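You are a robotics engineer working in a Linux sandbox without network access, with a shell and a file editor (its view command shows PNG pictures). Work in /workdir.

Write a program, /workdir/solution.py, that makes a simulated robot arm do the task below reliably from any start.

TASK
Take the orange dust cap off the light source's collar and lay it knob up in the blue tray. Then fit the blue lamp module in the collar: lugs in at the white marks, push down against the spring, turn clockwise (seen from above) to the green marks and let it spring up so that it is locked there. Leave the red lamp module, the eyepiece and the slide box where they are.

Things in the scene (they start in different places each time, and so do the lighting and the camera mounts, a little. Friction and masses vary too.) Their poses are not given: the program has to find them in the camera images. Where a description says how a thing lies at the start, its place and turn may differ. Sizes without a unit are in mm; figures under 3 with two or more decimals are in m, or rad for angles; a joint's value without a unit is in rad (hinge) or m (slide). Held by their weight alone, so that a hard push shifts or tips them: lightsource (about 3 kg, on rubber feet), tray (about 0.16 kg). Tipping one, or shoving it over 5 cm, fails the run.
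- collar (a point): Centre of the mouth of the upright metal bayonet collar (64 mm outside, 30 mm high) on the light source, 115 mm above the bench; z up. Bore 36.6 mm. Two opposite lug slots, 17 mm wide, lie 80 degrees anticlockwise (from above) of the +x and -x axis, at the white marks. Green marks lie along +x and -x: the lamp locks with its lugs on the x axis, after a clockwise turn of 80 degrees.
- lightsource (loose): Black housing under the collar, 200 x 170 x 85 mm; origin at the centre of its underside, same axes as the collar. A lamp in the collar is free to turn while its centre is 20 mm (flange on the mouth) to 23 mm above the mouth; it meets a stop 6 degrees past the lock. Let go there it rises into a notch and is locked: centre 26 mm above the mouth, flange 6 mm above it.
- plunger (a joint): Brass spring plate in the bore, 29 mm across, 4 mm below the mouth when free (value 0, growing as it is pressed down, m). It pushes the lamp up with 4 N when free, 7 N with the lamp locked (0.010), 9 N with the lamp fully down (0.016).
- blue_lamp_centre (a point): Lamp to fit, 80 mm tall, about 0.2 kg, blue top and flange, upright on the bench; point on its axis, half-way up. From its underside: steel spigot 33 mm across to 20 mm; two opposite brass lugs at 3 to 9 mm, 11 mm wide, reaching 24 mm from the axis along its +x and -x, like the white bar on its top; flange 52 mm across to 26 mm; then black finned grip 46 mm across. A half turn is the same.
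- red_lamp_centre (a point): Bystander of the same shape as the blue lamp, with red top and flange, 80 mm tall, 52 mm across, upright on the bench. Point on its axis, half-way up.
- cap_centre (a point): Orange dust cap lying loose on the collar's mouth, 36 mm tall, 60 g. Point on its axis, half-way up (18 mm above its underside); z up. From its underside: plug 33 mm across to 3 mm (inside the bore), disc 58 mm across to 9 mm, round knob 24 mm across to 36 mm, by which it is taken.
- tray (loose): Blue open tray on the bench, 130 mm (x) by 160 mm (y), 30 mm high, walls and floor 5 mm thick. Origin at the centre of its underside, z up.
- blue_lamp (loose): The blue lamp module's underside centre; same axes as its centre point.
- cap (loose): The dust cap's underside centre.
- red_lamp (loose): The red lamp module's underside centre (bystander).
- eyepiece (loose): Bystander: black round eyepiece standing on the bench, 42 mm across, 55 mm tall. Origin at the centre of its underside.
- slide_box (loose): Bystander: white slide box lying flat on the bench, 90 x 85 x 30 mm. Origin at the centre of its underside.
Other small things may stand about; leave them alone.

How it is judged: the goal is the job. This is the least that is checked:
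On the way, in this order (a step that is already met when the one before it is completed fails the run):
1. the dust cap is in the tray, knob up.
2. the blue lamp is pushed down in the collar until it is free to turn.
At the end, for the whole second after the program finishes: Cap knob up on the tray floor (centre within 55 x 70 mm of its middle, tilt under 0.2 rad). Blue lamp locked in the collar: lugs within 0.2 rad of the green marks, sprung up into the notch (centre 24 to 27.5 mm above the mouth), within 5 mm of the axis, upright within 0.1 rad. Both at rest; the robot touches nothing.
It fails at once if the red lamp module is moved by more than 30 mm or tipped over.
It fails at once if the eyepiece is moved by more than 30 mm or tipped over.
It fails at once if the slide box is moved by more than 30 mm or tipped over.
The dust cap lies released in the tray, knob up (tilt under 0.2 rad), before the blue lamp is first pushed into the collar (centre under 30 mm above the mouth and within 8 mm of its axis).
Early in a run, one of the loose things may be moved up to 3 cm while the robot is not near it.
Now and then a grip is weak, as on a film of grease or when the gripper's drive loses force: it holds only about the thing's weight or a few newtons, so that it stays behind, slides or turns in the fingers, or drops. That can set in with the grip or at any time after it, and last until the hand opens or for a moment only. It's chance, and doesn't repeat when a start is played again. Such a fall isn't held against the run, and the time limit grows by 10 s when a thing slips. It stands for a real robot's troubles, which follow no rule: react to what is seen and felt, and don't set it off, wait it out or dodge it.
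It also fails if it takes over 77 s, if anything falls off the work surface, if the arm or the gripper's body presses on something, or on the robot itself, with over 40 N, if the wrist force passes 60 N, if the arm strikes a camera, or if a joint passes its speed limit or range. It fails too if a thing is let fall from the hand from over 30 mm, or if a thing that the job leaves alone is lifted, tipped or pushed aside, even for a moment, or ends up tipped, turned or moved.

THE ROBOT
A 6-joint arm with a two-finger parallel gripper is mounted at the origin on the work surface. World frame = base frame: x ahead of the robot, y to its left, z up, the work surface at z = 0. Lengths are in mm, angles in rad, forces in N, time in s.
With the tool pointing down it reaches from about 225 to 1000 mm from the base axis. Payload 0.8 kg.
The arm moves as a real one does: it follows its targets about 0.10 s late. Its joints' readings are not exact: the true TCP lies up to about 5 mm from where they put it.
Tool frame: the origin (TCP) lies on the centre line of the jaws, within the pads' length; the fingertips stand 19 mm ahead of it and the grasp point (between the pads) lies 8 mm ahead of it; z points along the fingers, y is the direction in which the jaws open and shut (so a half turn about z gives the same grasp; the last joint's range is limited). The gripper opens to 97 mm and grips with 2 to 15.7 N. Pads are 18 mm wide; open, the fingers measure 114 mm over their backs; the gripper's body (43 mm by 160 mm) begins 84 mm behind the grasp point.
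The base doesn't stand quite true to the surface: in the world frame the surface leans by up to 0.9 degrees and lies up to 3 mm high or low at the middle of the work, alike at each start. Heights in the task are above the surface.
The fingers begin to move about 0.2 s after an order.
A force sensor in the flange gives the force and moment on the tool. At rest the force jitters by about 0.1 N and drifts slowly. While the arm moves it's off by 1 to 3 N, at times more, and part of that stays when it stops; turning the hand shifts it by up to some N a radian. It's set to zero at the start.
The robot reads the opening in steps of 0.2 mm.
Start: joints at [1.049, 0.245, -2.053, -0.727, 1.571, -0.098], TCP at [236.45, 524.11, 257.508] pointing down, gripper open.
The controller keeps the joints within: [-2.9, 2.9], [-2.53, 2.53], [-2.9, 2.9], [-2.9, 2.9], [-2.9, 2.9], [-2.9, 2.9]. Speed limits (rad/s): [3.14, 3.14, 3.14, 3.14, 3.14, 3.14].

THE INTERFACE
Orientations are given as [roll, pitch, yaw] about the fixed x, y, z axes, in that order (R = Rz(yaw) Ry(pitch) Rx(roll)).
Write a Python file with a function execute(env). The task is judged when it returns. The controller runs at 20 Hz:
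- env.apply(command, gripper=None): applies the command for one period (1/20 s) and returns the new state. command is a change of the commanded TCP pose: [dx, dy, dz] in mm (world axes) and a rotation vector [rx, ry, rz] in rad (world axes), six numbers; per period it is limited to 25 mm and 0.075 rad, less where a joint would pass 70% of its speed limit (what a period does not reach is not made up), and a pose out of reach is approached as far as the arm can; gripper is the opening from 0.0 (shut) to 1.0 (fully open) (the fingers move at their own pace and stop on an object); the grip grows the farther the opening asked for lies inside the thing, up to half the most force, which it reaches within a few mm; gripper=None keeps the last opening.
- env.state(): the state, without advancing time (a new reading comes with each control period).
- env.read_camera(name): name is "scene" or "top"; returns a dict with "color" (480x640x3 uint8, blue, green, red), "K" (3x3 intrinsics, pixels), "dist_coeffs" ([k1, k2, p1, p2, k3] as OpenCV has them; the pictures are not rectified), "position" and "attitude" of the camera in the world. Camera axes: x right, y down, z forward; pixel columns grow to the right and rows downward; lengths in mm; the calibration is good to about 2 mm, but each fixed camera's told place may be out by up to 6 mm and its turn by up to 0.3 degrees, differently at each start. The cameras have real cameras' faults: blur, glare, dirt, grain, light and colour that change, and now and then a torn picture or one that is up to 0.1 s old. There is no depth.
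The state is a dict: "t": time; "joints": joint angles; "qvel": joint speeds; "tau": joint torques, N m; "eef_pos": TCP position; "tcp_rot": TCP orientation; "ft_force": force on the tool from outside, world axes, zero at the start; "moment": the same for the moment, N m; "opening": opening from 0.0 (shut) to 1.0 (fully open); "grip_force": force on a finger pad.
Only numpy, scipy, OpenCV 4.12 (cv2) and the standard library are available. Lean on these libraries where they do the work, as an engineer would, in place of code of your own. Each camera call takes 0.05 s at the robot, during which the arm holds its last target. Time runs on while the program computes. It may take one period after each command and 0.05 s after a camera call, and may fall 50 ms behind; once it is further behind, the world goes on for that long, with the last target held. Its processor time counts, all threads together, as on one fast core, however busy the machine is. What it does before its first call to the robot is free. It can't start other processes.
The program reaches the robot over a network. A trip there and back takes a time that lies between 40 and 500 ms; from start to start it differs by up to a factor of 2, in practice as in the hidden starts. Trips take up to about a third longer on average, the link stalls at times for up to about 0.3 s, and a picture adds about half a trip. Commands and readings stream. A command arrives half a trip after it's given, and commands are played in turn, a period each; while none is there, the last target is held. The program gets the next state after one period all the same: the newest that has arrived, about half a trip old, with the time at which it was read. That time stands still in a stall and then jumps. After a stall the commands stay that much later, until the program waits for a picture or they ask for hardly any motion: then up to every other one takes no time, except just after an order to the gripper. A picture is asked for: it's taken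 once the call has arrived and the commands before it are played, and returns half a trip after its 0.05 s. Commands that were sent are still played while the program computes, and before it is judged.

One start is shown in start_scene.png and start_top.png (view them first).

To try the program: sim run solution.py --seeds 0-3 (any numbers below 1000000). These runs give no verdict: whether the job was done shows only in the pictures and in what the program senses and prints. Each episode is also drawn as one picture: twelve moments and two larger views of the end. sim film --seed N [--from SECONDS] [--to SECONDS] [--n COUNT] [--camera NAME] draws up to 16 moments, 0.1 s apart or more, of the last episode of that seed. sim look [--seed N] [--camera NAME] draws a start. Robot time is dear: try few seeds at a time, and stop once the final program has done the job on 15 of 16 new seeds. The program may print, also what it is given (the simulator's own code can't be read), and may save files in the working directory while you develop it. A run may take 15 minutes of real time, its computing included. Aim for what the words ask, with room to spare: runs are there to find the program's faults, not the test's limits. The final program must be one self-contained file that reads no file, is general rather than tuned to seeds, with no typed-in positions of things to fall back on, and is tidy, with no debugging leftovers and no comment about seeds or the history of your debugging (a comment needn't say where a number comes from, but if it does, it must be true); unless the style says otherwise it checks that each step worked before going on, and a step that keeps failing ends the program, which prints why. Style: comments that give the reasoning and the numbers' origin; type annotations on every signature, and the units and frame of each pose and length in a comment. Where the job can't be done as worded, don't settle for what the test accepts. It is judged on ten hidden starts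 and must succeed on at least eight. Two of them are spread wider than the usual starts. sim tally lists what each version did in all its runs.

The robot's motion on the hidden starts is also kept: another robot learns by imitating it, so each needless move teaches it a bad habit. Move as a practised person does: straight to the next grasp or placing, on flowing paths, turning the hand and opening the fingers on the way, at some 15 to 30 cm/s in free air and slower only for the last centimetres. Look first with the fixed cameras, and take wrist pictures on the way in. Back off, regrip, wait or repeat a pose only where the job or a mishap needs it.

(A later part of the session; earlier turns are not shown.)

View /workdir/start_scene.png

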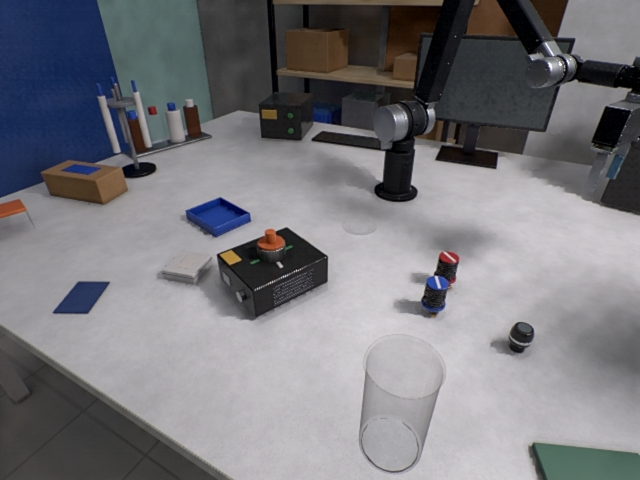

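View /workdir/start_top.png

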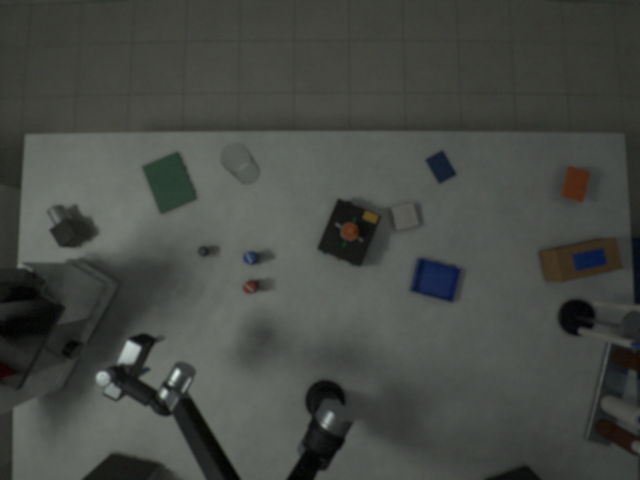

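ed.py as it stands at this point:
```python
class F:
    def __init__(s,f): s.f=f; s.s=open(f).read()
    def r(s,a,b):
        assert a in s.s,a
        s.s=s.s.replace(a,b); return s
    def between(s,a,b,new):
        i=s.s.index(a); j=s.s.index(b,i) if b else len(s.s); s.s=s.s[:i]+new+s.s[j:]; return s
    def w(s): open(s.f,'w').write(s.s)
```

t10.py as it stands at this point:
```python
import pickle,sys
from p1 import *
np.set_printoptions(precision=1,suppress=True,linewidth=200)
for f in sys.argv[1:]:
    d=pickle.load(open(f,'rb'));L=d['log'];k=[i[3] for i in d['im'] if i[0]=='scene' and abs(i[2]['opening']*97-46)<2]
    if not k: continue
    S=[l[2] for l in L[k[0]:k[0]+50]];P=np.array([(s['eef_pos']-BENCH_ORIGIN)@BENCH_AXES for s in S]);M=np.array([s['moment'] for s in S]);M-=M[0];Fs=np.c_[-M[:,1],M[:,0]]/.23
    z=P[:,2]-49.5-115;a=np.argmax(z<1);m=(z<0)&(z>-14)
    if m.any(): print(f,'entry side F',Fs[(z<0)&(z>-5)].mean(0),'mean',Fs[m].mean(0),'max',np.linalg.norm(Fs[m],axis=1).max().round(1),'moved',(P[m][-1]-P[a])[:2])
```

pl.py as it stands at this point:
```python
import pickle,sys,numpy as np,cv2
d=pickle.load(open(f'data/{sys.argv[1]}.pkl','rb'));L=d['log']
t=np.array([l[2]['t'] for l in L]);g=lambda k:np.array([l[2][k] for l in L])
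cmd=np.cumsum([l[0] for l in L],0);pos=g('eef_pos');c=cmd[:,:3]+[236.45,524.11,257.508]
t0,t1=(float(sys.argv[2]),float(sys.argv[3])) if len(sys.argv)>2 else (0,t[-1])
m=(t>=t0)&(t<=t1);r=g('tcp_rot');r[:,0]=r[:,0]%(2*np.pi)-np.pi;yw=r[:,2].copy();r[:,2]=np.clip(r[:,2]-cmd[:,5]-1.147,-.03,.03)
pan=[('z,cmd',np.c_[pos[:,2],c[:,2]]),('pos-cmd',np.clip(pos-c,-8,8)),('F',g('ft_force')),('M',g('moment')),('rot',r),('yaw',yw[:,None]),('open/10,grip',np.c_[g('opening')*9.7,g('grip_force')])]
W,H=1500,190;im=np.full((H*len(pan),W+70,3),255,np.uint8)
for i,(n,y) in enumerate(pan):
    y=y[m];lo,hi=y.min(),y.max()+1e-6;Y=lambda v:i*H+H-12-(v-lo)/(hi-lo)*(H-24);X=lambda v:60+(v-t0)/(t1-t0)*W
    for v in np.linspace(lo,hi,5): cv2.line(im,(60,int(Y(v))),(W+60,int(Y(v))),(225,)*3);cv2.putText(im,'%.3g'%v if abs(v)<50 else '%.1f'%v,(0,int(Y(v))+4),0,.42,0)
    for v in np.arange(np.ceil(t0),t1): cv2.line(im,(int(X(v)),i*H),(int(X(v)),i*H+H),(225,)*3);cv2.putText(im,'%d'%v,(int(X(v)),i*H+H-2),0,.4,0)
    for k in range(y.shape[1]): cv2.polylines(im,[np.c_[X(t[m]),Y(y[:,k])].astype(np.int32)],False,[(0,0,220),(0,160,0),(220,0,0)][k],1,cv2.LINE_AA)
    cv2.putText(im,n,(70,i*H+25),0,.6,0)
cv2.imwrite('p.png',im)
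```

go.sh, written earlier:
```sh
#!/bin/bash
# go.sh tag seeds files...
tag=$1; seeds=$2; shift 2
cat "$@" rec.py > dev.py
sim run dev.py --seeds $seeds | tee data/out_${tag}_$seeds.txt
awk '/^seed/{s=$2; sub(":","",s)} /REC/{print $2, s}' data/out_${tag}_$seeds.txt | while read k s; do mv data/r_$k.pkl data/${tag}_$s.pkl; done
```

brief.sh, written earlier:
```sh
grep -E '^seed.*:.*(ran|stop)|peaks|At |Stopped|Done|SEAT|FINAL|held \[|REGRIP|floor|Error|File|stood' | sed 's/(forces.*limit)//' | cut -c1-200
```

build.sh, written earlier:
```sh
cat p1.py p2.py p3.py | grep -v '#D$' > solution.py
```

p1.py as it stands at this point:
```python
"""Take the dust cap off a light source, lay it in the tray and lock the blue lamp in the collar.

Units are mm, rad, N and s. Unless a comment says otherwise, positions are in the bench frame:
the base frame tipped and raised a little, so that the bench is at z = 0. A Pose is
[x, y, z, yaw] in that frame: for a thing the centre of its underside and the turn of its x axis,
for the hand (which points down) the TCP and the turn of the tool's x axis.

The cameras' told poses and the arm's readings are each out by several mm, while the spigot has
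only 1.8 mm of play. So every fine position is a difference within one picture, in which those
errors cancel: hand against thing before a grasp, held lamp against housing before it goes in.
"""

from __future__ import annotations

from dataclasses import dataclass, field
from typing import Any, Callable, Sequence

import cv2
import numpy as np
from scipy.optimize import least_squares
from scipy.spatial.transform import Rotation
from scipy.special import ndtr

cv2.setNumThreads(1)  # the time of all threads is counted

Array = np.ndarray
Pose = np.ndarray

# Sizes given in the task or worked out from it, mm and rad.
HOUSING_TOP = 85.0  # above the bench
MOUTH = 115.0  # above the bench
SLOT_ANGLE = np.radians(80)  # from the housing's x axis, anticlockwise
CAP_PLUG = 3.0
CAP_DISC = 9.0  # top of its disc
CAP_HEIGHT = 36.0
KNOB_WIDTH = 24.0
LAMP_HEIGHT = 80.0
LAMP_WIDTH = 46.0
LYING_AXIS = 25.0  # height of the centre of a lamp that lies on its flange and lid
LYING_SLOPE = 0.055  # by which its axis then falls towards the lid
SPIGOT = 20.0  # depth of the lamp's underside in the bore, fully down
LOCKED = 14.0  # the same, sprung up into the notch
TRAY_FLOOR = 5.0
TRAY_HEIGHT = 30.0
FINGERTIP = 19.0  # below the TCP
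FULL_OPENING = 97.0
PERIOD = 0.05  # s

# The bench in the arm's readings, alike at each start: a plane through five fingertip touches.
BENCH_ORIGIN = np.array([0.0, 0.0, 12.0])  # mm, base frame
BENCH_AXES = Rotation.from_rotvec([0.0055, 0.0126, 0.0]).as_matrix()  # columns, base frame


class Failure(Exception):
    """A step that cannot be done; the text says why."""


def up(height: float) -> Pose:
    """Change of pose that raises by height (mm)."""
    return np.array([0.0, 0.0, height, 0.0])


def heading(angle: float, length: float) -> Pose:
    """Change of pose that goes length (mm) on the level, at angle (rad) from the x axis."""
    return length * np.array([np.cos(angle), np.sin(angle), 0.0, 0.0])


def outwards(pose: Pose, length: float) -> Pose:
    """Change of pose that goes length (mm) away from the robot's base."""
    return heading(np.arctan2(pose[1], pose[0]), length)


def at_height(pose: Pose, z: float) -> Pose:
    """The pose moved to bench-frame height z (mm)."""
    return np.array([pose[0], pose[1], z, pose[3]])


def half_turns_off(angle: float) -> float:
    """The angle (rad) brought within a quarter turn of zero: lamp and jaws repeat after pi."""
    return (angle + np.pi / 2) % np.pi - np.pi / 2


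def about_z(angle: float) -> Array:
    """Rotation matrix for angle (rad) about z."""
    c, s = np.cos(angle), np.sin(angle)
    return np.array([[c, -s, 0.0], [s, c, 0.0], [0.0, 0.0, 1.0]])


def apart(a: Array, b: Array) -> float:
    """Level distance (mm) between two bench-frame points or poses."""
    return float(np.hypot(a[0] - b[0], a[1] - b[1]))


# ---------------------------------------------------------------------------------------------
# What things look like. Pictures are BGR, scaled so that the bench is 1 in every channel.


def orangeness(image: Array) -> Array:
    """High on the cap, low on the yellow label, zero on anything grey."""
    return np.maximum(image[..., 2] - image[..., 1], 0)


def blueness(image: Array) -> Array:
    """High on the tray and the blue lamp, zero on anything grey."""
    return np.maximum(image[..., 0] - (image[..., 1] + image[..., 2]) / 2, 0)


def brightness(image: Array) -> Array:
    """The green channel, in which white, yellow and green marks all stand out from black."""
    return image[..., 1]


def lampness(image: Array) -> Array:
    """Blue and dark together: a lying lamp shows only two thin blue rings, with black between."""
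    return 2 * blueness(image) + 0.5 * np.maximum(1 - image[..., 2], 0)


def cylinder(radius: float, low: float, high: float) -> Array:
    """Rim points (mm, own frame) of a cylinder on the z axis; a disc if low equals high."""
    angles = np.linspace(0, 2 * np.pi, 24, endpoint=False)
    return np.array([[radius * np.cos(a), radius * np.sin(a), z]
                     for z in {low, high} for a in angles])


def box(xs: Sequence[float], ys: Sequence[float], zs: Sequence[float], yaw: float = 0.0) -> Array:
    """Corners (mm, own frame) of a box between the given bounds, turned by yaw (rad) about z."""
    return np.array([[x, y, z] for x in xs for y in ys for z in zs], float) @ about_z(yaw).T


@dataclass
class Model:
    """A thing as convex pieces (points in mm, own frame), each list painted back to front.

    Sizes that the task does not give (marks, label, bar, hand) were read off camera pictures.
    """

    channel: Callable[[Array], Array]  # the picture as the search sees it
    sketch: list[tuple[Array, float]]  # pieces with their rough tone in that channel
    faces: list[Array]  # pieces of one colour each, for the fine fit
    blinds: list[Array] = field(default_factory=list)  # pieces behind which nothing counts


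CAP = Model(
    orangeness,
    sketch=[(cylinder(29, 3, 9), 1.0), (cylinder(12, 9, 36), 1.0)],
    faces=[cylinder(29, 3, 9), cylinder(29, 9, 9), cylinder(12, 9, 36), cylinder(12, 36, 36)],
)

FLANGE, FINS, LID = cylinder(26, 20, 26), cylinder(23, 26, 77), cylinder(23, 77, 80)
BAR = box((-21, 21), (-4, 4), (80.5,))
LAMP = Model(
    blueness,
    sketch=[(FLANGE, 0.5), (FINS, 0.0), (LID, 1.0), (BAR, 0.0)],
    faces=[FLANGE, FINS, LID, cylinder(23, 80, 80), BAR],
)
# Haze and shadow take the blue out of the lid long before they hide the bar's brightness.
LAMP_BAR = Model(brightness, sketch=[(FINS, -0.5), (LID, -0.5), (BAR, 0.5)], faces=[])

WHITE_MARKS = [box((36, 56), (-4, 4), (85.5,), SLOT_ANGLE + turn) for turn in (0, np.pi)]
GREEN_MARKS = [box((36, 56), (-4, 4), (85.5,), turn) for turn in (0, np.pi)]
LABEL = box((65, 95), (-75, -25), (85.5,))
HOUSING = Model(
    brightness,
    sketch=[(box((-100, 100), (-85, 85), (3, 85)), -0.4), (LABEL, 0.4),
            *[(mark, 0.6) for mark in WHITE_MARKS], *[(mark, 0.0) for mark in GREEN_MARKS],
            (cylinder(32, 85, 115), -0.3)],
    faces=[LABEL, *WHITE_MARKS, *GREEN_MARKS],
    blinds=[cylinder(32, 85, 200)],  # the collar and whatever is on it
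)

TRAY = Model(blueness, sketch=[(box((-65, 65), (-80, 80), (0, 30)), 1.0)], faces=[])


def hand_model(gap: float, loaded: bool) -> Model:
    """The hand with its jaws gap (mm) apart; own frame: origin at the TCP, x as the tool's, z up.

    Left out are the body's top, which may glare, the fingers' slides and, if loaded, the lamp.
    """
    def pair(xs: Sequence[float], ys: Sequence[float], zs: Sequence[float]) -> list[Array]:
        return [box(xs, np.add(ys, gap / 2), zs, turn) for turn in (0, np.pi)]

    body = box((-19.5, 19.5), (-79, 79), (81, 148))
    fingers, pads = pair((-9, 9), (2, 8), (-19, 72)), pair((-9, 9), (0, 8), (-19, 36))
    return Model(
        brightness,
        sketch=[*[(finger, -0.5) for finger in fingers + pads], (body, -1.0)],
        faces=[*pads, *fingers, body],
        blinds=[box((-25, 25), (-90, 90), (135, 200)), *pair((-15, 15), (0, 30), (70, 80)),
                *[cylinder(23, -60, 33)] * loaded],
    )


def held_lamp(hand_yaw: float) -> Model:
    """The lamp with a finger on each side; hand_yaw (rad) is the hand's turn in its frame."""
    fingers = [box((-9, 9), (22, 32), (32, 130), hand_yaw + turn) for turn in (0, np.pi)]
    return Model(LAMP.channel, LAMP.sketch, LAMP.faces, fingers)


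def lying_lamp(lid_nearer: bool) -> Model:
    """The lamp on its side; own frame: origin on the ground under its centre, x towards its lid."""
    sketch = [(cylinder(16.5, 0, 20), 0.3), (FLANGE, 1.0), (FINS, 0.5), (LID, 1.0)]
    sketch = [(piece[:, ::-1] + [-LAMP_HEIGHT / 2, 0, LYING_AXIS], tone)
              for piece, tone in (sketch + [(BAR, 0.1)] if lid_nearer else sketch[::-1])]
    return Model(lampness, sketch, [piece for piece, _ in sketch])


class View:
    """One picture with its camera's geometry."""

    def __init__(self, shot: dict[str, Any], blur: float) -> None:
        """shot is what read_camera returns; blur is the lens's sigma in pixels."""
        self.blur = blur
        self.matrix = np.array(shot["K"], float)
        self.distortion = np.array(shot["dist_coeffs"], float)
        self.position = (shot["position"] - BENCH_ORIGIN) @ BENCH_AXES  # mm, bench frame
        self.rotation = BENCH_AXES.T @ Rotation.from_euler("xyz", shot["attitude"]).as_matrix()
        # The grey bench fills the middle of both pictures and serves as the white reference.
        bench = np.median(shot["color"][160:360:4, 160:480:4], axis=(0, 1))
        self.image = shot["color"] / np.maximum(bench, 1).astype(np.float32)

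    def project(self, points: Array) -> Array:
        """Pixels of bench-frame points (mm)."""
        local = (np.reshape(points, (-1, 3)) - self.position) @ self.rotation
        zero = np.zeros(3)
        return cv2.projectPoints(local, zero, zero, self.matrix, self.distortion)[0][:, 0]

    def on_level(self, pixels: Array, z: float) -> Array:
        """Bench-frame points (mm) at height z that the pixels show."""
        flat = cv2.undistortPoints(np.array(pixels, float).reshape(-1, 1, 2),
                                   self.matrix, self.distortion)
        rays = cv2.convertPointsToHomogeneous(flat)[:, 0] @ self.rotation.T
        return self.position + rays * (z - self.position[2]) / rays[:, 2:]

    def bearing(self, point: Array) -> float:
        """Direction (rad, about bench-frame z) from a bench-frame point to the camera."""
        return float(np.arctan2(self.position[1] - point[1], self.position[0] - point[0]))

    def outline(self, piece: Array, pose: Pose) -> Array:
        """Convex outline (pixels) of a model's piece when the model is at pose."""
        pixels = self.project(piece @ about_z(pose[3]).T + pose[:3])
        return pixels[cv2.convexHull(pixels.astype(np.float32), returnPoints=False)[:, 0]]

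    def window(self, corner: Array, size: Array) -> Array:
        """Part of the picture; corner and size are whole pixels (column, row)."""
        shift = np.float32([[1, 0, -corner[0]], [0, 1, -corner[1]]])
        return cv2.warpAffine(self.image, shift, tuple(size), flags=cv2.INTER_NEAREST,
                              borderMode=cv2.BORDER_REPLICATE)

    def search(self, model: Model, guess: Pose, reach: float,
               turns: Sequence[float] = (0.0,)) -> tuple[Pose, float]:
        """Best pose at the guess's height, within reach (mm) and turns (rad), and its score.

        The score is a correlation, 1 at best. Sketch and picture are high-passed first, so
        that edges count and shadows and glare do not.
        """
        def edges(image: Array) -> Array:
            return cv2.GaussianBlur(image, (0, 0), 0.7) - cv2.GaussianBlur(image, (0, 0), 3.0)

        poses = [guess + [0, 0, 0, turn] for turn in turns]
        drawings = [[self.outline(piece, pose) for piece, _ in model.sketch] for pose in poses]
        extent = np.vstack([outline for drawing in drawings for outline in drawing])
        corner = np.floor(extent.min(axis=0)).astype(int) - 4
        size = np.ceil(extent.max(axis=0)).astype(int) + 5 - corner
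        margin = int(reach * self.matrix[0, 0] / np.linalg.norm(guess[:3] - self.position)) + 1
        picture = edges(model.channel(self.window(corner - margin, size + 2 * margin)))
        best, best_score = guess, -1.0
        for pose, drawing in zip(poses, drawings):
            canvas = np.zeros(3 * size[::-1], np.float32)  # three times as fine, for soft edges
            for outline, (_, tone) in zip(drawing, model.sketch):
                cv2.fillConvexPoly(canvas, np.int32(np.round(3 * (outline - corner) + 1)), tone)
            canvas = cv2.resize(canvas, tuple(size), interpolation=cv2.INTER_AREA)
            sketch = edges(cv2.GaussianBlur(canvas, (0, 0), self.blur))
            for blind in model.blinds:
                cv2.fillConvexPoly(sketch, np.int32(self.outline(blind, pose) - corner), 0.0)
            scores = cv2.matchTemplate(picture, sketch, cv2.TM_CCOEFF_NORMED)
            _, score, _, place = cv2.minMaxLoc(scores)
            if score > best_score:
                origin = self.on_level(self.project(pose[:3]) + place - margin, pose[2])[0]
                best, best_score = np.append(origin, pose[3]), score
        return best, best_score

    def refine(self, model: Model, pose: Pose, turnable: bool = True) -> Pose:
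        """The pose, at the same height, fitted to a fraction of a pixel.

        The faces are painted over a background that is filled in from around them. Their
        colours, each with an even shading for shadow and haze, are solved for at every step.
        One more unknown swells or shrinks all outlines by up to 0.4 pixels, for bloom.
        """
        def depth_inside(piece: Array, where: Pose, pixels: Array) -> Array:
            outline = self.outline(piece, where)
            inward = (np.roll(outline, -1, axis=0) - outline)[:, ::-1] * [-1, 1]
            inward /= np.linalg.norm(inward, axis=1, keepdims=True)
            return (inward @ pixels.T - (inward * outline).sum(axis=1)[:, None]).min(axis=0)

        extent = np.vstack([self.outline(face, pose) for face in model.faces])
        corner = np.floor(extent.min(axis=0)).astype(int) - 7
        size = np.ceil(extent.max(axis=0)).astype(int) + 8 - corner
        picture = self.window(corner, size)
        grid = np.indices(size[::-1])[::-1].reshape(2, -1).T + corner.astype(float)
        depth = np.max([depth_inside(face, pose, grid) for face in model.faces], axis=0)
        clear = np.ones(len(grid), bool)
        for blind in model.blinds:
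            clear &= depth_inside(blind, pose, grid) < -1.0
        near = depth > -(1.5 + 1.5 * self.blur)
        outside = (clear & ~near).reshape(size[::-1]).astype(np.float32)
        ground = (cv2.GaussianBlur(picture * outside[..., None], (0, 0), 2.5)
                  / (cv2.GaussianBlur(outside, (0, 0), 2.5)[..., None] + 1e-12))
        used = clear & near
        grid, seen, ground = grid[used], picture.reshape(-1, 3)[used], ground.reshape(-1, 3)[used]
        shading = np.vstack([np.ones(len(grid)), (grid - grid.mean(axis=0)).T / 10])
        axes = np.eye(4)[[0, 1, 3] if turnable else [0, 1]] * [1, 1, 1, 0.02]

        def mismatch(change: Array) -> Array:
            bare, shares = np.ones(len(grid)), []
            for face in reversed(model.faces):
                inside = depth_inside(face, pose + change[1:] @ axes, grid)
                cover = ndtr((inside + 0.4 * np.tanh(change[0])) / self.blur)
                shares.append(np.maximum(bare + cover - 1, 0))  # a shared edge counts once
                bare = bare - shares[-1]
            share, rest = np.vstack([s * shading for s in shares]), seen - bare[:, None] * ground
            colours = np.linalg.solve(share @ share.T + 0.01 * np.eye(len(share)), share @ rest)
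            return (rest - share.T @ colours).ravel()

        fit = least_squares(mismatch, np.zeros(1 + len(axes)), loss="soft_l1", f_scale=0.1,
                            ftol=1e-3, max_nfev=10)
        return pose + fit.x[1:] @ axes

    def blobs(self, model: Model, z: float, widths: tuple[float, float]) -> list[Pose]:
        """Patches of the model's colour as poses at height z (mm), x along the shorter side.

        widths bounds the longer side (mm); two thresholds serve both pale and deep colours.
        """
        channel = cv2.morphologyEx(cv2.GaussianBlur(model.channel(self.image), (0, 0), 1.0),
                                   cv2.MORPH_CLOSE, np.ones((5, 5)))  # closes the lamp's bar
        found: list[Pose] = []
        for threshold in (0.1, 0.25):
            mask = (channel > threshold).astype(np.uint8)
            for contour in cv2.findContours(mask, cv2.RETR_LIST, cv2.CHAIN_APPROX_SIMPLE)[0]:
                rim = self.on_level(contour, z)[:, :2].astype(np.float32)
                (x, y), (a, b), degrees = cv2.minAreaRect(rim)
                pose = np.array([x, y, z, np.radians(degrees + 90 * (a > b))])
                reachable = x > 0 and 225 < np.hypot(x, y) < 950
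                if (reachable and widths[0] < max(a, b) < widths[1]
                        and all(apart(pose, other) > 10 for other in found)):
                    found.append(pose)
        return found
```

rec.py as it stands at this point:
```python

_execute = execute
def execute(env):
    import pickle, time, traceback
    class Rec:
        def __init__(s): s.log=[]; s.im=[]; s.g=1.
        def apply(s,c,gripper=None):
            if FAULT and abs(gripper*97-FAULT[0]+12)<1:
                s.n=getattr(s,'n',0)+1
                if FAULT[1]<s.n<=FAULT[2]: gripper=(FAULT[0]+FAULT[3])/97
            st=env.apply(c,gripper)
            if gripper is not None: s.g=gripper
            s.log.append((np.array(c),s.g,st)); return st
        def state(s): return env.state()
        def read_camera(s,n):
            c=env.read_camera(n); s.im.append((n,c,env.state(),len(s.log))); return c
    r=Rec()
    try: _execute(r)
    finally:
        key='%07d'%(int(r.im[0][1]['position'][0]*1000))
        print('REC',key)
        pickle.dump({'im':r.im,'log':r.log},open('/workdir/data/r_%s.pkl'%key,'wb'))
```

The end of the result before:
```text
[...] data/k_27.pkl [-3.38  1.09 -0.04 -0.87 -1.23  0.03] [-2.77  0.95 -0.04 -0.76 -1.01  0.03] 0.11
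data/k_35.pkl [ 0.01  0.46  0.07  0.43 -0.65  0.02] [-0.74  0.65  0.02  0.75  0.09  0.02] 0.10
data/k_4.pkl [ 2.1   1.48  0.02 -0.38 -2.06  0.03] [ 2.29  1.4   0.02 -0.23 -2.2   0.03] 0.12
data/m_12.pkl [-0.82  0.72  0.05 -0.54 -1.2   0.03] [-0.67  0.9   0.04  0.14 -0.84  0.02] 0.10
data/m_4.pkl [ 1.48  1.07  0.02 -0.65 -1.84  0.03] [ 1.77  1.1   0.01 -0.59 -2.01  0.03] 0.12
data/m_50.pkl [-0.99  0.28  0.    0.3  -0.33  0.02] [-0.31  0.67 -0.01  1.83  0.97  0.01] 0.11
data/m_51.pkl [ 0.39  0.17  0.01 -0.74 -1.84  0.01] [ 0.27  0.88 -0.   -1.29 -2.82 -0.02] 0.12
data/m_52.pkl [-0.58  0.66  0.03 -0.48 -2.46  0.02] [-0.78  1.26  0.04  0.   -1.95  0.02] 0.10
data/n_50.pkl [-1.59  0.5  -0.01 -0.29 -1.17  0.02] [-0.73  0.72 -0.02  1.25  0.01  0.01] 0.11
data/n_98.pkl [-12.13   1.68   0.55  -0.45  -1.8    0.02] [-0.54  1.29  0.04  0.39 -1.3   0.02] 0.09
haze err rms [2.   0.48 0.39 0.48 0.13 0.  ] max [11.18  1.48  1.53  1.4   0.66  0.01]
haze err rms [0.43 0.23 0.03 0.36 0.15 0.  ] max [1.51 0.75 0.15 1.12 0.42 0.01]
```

```bash
cd /workdir; python3 - <<'E'
from ed import F
f=F('p1.py')
f.r("nothing counts\n","nothing counts\n    shaded: bool = False  # whether colours may vary across a face; that loosens small marks\n")
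f.r("        axes = np.eye(4)","        shading = shading if model.shaded else shading[:1]\n        axes = np.eye(4)")
f.r("cylinder(23, 80, 80), BAR],\n","cylinder(23, 80, 80), BAR],\n    shaded=True,\n").r("Model(LAMP.channel, LAMP.sketch, LAMP.faces, fingers)","replace(LAMP, blinds=fingers)").r("dataclass, field","dataclass, field, replace")
f.r("colours, each with an even shading for shadow and haze, are solved for at every step.","colours, and any even shading from shadow or haze, are solved for at every step.").w()
E
bash build.sh; OMP_NUM_THREADS=1 python3 t16.py; ./go.sh q 98,50,1 p1.py p2.py p3.py f0.py | bash brief.sh; python3 t10.py data/q_*; python3 pl.py q_50 16 23
sed -i 's/if FAULT and abs/if FAULT and abs/' rec.py; cat > f.py <<'E'
FAULT=None
_t=Job.turn_lamp
def _skip(self,tare): Job.turn_lamp=_t
Job.turn_lamp=_skip
E
./go.sh r 52 p1.py p2.py p3.py f.py | bash brief.sh
```

View /workdir/p.png

```text
data/k_1.pkl [ 0.44 -0.01  0.02  1.35 -2.04  0.  ] [ 2.8   0.38  0.01  1.35 -2.04  0.  ] 0.12
data/k_12.pkl [-0.61  0.81  0.04 -0.39 -1.16  0.01] [-0.09  0.92  0.03 -0.39 -1.16  0.01] 0.10
data/k_24.pkl [-1.8   0.93  0.02 -1.01 -2.06  0.  ] [-1.39  1.17  0.03 -1.01 -2.06  0.  ] 0.09
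data/k_27.pkl [-3.85  1.16 -0.05 -1.22 -1.34  0.01] [-3.15  0.98 -0.05 -1.22 -1.34  0.01] 0.11
data/k_35.pkl [ 0.12  0.36  0.05  0.44 -1.01  0.  ] [ 0.37  0.16  0.04  0.44 -1.01  0.  ] 0.10
data/k_4.pkl [ 1.85  1.3   0.   -0.49 -2.09  0.02] [ 2.16  1.24  0.   -0.49 -2.09  0.02] 0.12
data/m_12.pkl [-0.89  0.78  0.04 -0.53 -1.18  0.01] [-0.33  0.96  0.03 -0.53 -1.18  0.01] 0.10
data/m_4.pkl [ 1.51  1.05  0.   -0.6  -1.92  0.02] [ 1.78  1.09 -0.   -0.6  -1.92  0.02] 0.11
data/m_50.pkl [-1.01  0.25 -0.    0.05 -0.88  0.02] [-0.29  0.16 -0.01  0.05 -0.88  0.02] 0.10
data/m_51.pkl [ 0.4   0.18  0.01 -0.68 -1.78  0.01] [ 0.42  0.85 -0.01 -0.68 -1.78  0.01] 0.10
data/m_52.pkl [-0.34  0.65  0.02 -0.19 -2.33  0.01] [-0.39  0.97  0.03 -0.19 -2.33  0.01] 0.09
data/n_50.pkl [-1.59  0.53 -0.02 -0.5  -1.7   0.02] [-0.83  0.39 -0.02 -0.5  -1.7   0.02] 0.09
data/n_98.pkl [-12.83   2.02   1.05  -0.52  -1.79   0.01] [-1.28  0.85  0.04 -0.52 -1.79  0.01] 0.09
haze err rms [2.09 0.53 0.38 0.47 0.13 0.  ] max [11.79  1.45  1.17  1.38  0.47  0.01]
haze err rms [0.55 0.25 0.03 0.47 0.13 0.  ] max [1.66 0.71 0.14 1.38 0.47 0.01]
seed 98: ran (23.82 s, 0.29 s of it while the program computed)
  peaks : {'wrist_N': 16.89, 'joint_speed': 0.42}
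    floor 7.65 [ 1.23 -0.28  1.01 -0.  ] [-0.01  1.61  8.12]
    held [-2.72  0.77  0.  ] 0.0427217539052247
    SEAT 18.6583 [-3.12  0.65 18.1 ] [  1.88  -1.34 -20.  ]
    FINAL 22.4167 [-0.12  0.91  0.14  0.01]
    Done: the cap is in the tray and the lamp is locked.
seed 50: ran (23.35 s, 0.37 s of it while the program computed)
  peaks : {'wrist_N': 15.5, 'joint_speed': 0.42}
    floor 8.15 [ 1.29 -0.39  0.94 -0.  ] [0.59 1.19 6.42]
    held [-1.61  0.59  0.  ] -0.021262794668162943
    SEAT 18.4 [-2.6   0.51 16.04] [  1.64  -1.29 -19.43]
    FINAL 21.9417 [-2.    2.53 -0.44 -0.05]
    Done: the cap is in the tray and the lamp is locked.
seed 1: ran (22.77 s, 0.37 s of it while the program computed)
  peaks : {'wrist_N': 15.66, 'joint_speed': 0.52}
    floor 7.9667 [ 1.44 -0.7   5.32  0.  ] [-0.77  0.48  6.33]
    held [-0.64  0.29  0.  ] 0.039275811620143486
    SEAT 17.9 [-2.31  0.14 17.08] [  3.15  -0.32 -20.12]
    FINAL 21.3417 [ 0.32 -0.45 -0.62 -0.06]
    Done: the cap is in the tray and the lamp is locked.
data/q_1.pkl entry side F [ 1.4 -0. ] mean [ 1.5 -0.1] max 2.0 moved [ 1.2 -0. ]
data/q_50.pkl entry side F [-0.1  0.9] mean [-0.1 -0.1] max 1.1 moved [0.5 1.5]
data/q_98.pkl entry side F [-0.3  0. ] mean [-0.2 -0.1] max 0.7 moved [ 0.6 -0.1]
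seed 52: ran (31.97 s, 0.68 s of it while the program computed)
  peaks : {'wrist_N': 16.76, 'joint_speed': 0.54}
    floor 8.2917 [ 1.2  -0.46  0.31 -0.  ] [-0.54  2.59 11.64]
    held [-1.59  1.11  0.  ] 0.02469995098110367
    SEAT 18.675 [-2.61  0.75 15.77] [  2.22  -1.01 -19.94]
    FINAL 20.875 [-0.76  1.15 10.9   1.37]
    FINAL 21.0917 [-0.64  1.21 10.97  1.37]
    At 21.1 s: the blue lamp is not locked.
    held [-6.02  0.91  0.  ] 0.04541387897200977
    SEAT 26.9 [-2.21  1.01 16.06] [  2.71  -1.11 -19.05]
    FINAL 30.5333 [-0.45  0.58 -2.28 -0.04]
    Done: the cap is in the tray and the lamp is locked.
```

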